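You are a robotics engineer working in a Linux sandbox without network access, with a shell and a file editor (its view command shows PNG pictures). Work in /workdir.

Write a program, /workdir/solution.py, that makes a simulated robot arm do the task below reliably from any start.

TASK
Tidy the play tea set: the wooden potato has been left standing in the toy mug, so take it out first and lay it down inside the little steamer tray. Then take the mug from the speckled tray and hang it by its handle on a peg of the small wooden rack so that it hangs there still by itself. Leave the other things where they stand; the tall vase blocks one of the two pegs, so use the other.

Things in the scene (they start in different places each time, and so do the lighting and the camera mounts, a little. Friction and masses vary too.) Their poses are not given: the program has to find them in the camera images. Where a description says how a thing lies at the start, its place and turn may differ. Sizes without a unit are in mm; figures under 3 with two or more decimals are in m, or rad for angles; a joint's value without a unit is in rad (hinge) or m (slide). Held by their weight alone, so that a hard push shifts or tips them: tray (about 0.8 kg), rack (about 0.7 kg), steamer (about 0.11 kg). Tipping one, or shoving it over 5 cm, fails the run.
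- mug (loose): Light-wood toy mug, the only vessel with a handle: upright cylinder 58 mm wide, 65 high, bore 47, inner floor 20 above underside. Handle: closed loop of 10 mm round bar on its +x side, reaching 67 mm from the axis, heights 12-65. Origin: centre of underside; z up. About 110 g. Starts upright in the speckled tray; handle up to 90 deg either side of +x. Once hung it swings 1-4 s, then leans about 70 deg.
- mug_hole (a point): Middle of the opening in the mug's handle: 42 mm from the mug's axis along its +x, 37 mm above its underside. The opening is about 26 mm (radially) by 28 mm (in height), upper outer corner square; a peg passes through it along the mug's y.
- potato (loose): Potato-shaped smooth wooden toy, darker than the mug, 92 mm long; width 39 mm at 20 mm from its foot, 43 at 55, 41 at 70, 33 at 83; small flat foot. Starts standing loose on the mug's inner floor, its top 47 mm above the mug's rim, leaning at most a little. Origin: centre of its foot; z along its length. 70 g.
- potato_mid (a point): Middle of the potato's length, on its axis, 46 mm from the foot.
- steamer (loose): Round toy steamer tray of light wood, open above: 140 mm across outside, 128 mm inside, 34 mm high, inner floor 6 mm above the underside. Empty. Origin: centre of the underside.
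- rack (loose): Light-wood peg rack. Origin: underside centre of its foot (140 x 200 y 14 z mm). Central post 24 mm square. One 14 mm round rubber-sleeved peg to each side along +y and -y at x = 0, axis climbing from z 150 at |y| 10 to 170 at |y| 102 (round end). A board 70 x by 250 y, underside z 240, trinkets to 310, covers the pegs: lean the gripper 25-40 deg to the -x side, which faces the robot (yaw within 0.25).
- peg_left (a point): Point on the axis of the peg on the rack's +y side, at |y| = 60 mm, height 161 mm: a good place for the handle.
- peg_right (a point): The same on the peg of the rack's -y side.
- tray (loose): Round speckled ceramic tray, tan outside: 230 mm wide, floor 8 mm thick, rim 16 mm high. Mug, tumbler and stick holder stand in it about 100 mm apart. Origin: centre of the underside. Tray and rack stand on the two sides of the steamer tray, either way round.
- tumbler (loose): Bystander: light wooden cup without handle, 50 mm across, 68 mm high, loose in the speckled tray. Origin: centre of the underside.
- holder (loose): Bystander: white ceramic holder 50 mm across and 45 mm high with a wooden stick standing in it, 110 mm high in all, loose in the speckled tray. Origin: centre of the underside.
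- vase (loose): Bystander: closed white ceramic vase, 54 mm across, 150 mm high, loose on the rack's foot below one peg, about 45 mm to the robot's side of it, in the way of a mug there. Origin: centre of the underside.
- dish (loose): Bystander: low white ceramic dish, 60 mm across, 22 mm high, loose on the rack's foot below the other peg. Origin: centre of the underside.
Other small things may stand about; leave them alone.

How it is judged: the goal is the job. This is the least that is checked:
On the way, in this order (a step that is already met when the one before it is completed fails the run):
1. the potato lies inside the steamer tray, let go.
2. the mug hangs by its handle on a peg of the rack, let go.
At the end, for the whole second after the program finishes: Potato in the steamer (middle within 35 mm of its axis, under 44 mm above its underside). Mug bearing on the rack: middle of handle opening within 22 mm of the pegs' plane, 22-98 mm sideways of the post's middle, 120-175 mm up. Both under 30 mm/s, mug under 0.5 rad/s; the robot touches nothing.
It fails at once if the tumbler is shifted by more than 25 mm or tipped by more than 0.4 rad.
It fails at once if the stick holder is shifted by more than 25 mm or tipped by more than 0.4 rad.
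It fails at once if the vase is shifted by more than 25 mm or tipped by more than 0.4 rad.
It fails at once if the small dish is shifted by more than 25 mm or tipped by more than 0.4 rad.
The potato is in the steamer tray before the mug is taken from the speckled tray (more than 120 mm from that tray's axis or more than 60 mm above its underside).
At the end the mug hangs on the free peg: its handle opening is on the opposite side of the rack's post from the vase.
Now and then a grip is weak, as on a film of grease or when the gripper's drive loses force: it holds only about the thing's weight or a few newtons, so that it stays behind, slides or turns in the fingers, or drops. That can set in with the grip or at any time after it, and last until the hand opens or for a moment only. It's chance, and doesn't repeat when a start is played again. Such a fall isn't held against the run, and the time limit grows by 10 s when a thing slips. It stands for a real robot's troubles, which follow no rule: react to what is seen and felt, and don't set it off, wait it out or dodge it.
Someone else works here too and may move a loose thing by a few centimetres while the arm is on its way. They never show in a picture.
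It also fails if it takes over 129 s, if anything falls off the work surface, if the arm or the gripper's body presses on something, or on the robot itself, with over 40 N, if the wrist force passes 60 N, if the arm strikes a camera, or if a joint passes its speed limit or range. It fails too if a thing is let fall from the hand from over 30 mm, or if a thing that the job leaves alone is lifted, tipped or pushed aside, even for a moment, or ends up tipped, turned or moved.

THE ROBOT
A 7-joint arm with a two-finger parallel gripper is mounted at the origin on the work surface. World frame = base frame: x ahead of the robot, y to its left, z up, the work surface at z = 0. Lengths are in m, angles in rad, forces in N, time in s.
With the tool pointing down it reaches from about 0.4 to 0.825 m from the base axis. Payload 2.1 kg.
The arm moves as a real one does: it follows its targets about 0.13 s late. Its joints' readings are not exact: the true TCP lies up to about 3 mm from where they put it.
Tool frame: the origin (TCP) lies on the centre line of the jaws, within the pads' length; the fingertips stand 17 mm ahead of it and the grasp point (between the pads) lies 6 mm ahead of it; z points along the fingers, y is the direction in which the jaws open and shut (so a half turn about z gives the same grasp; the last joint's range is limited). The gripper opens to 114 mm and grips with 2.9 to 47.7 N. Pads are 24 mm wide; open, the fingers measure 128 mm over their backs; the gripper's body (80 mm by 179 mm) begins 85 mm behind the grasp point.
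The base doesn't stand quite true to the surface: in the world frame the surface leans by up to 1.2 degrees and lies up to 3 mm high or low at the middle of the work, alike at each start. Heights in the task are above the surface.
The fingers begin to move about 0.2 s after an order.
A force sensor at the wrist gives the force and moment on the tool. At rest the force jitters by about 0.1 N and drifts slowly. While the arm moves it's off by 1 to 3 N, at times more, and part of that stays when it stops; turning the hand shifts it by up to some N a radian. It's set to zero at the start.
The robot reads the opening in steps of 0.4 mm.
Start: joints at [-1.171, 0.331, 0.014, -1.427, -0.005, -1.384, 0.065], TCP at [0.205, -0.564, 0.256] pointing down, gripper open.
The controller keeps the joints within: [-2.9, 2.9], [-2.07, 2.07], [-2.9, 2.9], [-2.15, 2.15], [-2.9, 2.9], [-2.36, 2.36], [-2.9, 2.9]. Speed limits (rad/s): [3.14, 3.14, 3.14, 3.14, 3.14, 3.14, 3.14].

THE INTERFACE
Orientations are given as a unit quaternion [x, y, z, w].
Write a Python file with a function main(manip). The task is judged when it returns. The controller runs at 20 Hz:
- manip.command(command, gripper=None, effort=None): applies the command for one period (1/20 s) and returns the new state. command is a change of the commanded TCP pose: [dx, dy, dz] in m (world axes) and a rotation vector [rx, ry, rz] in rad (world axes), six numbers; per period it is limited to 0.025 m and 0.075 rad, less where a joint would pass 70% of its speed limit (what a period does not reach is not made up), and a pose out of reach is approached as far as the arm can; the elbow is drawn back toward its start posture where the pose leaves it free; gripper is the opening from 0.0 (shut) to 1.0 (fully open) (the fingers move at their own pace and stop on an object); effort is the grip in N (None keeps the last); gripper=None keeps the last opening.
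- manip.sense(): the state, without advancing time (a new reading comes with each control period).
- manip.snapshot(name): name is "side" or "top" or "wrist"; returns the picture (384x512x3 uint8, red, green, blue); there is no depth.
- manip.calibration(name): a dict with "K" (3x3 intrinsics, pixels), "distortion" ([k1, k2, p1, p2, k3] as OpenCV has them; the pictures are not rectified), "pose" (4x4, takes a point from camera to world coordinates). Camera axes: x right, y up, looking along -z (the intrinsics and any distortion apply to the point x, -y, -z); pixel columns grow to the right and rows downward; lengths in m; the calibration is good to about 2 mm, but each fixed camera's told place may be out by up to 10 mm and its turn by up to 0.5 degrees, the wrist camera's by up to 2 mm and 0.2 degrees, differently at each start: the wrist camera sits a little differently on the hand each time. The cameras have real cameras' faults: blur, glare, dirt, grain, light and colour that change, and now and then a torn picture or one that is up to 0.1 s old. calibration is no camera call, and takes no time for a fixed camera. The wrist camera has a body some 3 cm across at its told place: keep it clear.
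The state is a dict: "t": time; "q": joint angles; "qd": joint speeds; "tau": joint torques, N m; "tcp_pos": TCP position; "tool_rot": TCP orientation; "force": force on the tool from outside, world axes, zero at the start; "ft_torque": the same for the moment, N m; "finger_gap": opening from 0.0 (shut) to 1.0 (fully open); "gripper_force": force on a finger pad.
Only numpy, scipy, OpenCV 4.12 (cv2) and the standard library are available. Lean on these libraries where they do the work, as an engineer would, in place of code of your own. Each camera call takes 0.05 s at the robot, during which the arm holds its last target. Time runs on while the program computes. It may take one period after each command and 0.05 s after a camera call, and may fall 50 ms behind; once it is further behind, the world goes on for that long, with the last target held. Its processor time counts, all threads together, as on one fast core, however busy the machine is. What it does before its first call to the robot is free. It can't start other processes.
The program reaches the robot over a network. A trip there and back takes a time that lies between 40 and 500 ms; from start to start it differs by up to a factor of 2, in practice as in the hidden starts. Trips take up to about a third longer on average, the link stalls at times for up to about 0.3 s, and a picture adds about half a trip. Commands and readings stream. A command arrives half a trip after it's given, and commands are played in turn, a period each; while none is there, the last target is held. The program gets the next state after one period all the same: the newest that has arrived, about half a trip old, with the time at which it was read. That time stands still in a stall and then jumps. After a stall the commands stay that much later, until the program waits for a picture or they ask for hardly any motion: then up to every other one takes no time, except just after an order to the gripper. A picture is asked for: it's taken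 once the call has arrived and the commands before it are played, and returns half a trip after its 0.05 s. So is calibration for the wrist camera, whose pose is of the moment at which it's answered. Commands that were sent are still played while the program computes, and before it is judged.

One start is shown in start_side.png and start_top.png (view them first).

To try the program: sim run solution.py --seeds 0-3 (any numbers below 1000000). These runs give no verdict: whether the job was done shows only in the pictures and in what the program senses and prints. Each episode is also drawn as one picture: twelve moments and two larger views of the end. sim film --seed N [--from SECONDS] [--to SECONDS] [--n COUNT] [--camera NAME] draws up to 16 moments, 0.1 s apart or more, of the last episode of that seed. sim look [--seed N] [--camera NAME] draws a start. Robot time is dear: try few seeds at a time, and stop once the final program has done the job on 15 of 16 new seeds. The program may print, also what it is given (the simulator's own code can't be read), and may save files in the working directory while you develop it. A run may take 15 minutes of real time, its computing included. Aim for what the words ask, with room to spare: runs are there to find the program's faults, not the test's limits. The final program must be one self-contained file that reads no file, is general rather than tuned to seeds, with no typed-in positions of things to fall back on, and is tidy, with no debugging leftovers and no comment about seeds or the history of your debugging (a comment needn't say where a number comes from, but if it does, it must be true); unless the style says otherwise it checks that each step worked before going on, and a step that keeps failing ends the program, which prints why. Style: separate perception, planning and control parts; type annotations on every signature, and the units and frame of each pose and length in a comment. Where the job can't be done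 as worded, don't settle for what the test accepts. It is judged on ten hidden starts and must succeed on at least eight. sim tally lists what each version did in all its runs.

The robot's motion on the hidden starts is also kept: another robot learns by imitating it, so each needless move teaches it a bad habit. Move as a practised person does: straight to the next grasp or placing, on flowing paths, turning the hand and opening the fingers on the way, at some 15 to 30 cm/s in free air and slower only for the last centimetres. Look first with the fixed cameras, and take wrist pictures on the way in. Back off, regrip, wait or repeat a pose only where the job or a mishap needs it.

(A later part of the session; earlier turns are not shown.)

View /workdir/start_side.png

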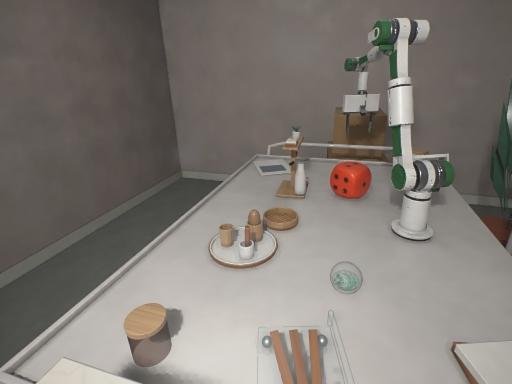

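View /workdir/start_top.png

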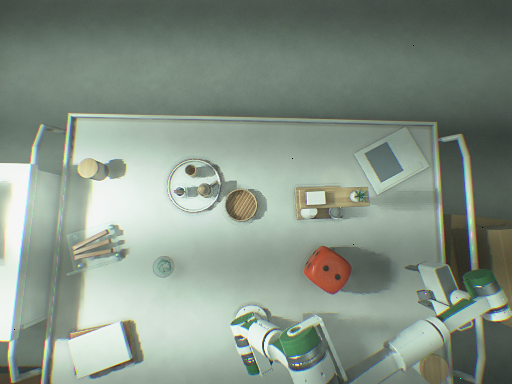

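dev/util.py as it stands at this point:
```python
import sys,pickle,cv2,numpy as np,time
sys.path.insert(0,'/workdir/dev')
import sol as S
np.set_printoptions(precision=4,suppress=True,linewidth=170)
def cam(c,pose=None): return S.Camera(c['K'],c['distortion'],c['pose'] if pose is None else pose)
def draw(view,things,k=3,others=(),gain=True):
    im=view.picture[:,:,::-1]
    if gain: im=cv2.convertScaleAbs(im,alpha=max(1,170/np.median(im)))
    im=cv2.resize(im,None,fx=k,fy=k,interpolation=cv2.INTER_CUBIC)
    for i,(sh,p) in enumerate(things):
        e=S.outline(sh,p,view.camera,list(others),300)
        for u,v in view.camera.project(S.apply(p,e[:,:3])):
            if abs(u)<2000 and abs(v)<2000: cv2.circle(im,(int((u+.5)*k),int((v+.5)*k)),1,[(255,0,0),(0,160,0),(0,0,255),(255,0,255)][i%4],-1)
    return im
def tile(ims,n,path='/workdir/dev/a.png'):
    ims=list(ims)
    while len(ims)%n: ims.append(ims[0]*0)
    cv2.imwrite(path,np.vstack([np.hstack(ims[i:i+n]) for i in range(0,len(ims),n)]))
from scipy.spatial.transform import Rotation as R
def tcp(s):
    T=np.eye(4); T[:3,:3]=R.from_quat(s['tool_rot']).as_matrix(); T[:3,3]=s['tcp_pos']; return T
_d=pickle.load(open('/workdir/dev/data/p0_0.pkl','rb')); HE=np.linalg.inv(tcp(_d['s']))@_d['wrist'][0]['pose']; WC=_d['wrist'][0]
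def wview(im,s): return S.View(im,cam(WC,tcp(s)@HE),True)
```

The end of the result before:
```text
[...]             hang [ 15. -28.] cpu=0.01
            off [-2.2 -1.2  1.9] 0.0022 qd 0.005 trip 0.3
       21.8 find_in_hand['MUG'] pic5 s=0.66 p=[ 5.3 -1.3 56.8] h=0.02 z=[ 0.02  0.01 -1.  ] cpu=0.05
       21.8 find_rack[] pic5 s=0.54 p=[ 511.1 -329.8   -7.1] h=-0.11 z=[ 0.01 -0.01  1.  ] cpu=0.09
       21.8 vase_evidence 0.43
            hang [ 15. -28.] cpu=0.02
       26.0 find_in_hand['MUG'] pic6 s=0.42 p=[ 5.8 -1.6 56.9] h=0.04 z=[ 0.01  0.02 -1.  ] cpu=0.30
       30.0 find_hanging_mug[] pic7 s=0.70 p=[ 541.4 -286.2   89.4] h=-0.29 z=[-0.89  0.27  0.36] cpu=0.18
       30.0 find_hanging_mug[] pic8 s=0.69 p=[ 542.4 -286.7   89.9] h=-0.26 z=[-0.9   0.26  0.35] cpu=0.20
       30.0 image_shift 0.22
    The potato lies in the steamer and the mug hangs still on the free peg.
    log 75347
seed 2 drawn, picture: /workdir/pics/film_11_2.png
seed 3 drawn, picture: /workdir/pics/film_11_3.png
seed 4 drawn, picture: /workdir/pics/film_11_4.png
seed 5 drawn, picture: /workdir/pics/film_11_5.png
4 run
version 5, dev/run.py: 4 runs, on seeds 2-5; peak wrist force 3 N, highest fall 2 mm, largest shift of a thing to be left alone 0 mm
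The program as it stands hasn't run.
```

```bash
cd /workdir; cat > dev/t16.py <<'E'
from util import *
L=pickle.load(open(f'/workdir/dev/data/r_{sys.argv[1]}.pkl','rb')); ST=L['states']; last=0
for s,c,_ in ST:
    if float(sys.argv[2])<s['t']<float(sys.argv[3]) and s['t']>last+.09:
        last=s['t']; print(round(s['t'],2),S.row_of(tcp(s)).round(2),s['q'].round(2),S.joint_angles(tcp(s)[None])[0].round(2)[[0,1,3,4,5,6]],np.abs(s['qd']).max().round(2))
E
python3 dev/t16.py 99075 21.5 26
```

View /workdir/pics/film_11_4.png

```text
21.53 [ 0.63  0.26  0.06 -0.76 -0.   -0.  ] [ 0.46  0.63 -0.02 -1.43  0.01 -1.08  1.2 ] [ 0.45  0.62 -1.43 -0.   -1.08  1.21] 0.02
21.62 [ 0.63  0.26  0.06 -0.76 -0.   -0.  ] [ 0.46  0.63 -0.02 -1.43  0.01 -1.09  1.2 ] [ 0.45  0.62 -1.43 -0.   -1.09  1.21] 0.06
21.73 [ 0.62  0.26  0.07 -0.76 -0.01  0.  ] [ 0.46  0.62 -0.02 -1.43  0.01 -1.1   1.2 ] [ 0.45  0.62 -1.43 -0.   -1.1   1.21] 0.14
21.82 [ 0.62  0.26  0.08 -0.76 -0.01  0.  ] [ 0.46  0.61 -0.02 -1.43  0.01 -1.11  1.2 ] [ 0.44  0.61 -1.43 -0.   -1.11  1.21] 0.18
21.92 [ 0.62  0.25  0.09 -0.76 -0.   -0.01] [ 0.45  0.6  -0.02 -1.42  0.   -1.13  1.19] [ 0.44  0.59 -1.42 -0.01 -1.13  1.2 ] 0.21
22.02 [ 0.62  0.24  0.11 -0.74 -0.   -0.02] [ 0.45  0.57 -0.02 -1.42 -0.01 -1.14  1.18] [ 0.43  0.57 -1.43 -0.02 -1.14  1.18] 0.29
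22.11 [ 0.62  0.23  0.12 -0.72  0.   -0.03] [ 0.44  0.54 -0.03 -1.44 -0.02 -1.15  1.15] [ 0.42  0.54 -1.44 -0.03 -1.15  1.16] 0.36
22.2 [ 0.62  0.21  0.13 -0.7  -0.   -0.05] [ 0.43  0.51 -0.04 -1.47 -0.04 -1.14  1.12] [ 0.41  0.5  -1.48 -0.05 -1.15  1.13] 0.43
22.33 [ 0.6   0.18  0.14 -0.67 -0.01 -0.08] [ 0.43  0.45 -0.05 -1.54 -0.06 -1.13  1.07] [ 0.39  0.44 -1.55 -0.09 -1.13  1.09] 0.54
22.48 [ 0.58  0.14  0.15 -0.63 -0.03 -0.11] [ 0.42  0.38 -0.08 -1.62 -0.09 -1.11  1.02] [ 0.36  0.36 -1.63 -0.12 -1.11  1.04] 0.54
22.57 [ 0.57  0.12  0.16 -0.6  -0.03 -0.14] [ 0.42  0.33 -0.09 -1.67 -0.11 -1.09  0.98] [ 0.34  0.32 -1.68 -0.14 -1.09  1.01] 0.5
22.67 [ 0.56  0.1   0.17 -0.58 -0.03 -0.16] [ 0.41  0.29 -0.1  -1.71 -0.13 -1.07  0.95] [ 0.33  0.27 -1.73 -0.16 -1.08  0.97] 0.49
22.77 [ 0.55  0.08  0.18 -0.55 -0.04 -0.18] [ 0.41  0.24 -0.12 -1.76 -0.15 -1.06  0.91] [ 0.3   0.22 -1.78 -0.18 -1.06  0.93] 0.49
22.88 [ 0.53  0.06  0.19 -0.52 -0.04 -0.21] [ 0.4   0.19 -0.14 -1.81 -0.17 -1.04  0.86] [ 0.28  0.16 -1.83 -0.2  -1.04  0.89] 0.49
23.0 [ 0.52  0.03  0.2  -0.49 -0.05 -0.23] [ 0.39  0.12 -0.16 -1.87 -0.2  -1.01  0.81] [ 0.24  0.1  -1.89 -0.22 -1.02  0.83] 0.5
23.1 [ 0.5   0.01  0.2  -0.46 -0.05 -0.26] [ 0.38  0.08 -0.18 -1.91 -0.22 -1.    0.76] [ 0.21  0.05 -1.93 -0.24 -1.    0.77] 0.5
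23.22 [ 0.49 -0.02  0.21 -0.43 -0.06 -0.28] [ 0.37  0.02 -0.2  -1.95 -0.24 -0.98  0.7 ] [ 0.16 -0.01 -1.98 -0.25 -0.98  0.7 ] 0.53
23.38 [ 0.47 -0.06  0.23 -0.39 -0.07 -0.32] [ 0.35 -0.07 -0.24 -2.   -0.27 -0.96  0.61] [ 0.09 -0.09 -2.03 -0.25 -0.95  0.58] 0.61
23.48 [ 0.46 -0.08  0.23 -0.36 -0.07 -0.35] [ 0.34 -0.11 -0.27 -2.03 -0.28 -0.95  0.54] [ 0.03 -0.14 -2.06 -0.24 -0.94  0.49] 0.68
23.58 [ 0.44 -0.11  0.24 -0.34 -0.07 -0.37] [ 0.32 -0.16 -0.31 -2.05 -0.3  -0.93  0.48] [-0.04 -0.18 -2.08 -0.22 -0.92  0.39] 0.73
23.69 [ 0.43 -0.13  0.25 -0.31 -0.08 -0.39] [ 0.31 -0.19 -0.35 -2.06 -0.3  -0.92  0.39] [-0.12 -0.22 -2.1  -0.19 -0.89  0.27] 0.84
23.82 [ 0.42 -0.17  0.26 -0.27 -0.08 -0.43] [ 0.3  -0.23 -0.42 -2.07 -0.3  -0.89  0.27] [-0.23 -0.25 -2.11 -0.13 -0.86  0.09] 0.99
23.92 [ 0.42 -0.19  0.26 -0.25 -0.09 -0.45] [ 0.3  -0.24 -0.48 -2.07 -0.28 -0.86  0.17] [-0.31 -0.26 -2.11 -0.07 -0.84 -0.05] 1.05
24.02 [ 0.41 -0.21  0.26 -0.21 -0.09 -0.47] [ 0.3  -0.24 -0.55 -2.06 -0.25 -0.83  0.05] [-0.41 -0.25 -2.11  0.01 -0.81 -0.22] 1.09
24.13 [ 0.41 -0.24  0.26 -0.19 -0.09 -0.49] [ 0.32 -0.23 -0.64 -2.05 -0.2  -0.78 -0.07] [-0.5  -0.23 -2.1   0.09 -0.78 -0.38] 1.28
24.23 [ 0.41 -0.26  0.25 -0.16 -0.09 -0.51] [ 0.35 -0.19 -0.75 -2.03 -0.12 -0.74 -0.21] [-0.58 -0.2  -2.09  0.18 -0.75 -0.54] 1.58
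24.32 [ 0.41 -0.28  0.24 -0.14 -0.09 -0.53] [ 0.39 -0.14 -0.86 -2.   -0.01 -0.7  -0.38] [-0.64 -0.17 -2.08  0.26 -0.74 -0.67] 2.0
24.48 [ 0.41 -0.31  0.23 -0.11 -0.1  -0.55] [ 0.4  -0.01 -1.02 -1.96  0.28 -0.67 -0.71] [-0.71 -0.11 -2.06  0.35 -0.71 -0.84] 2.13
24.58 [ 0.42 -0.32  0.23 -0.08 -0.11 -0.56] [ 0.3   0.08 -1.01 -1.94  0.47 -0.69 -0.93] [-0.74 -0.08 -2.05  0.4  -0.7  -0.93] 2.27
24.71 [ 0.43 -0.34  0.21 -0.05 -0.11 -0.58] [ 0.1   0.17 -0.92 -1.91  0.68 -0.72 -1.2 ] [-0.79 -0.02 -2.03  0.49 -0.68 -1.08] 2.19
24.88 [ 0.44 -0.38  0.19 -0.02 -0.12 -0.61] [-0.18  0.27 -0.77 -1.87  0.89 -0.77 -1.48] [-0.86  0.09 -1.97  0.63 -0.67 -1.3 ] 1.34
```

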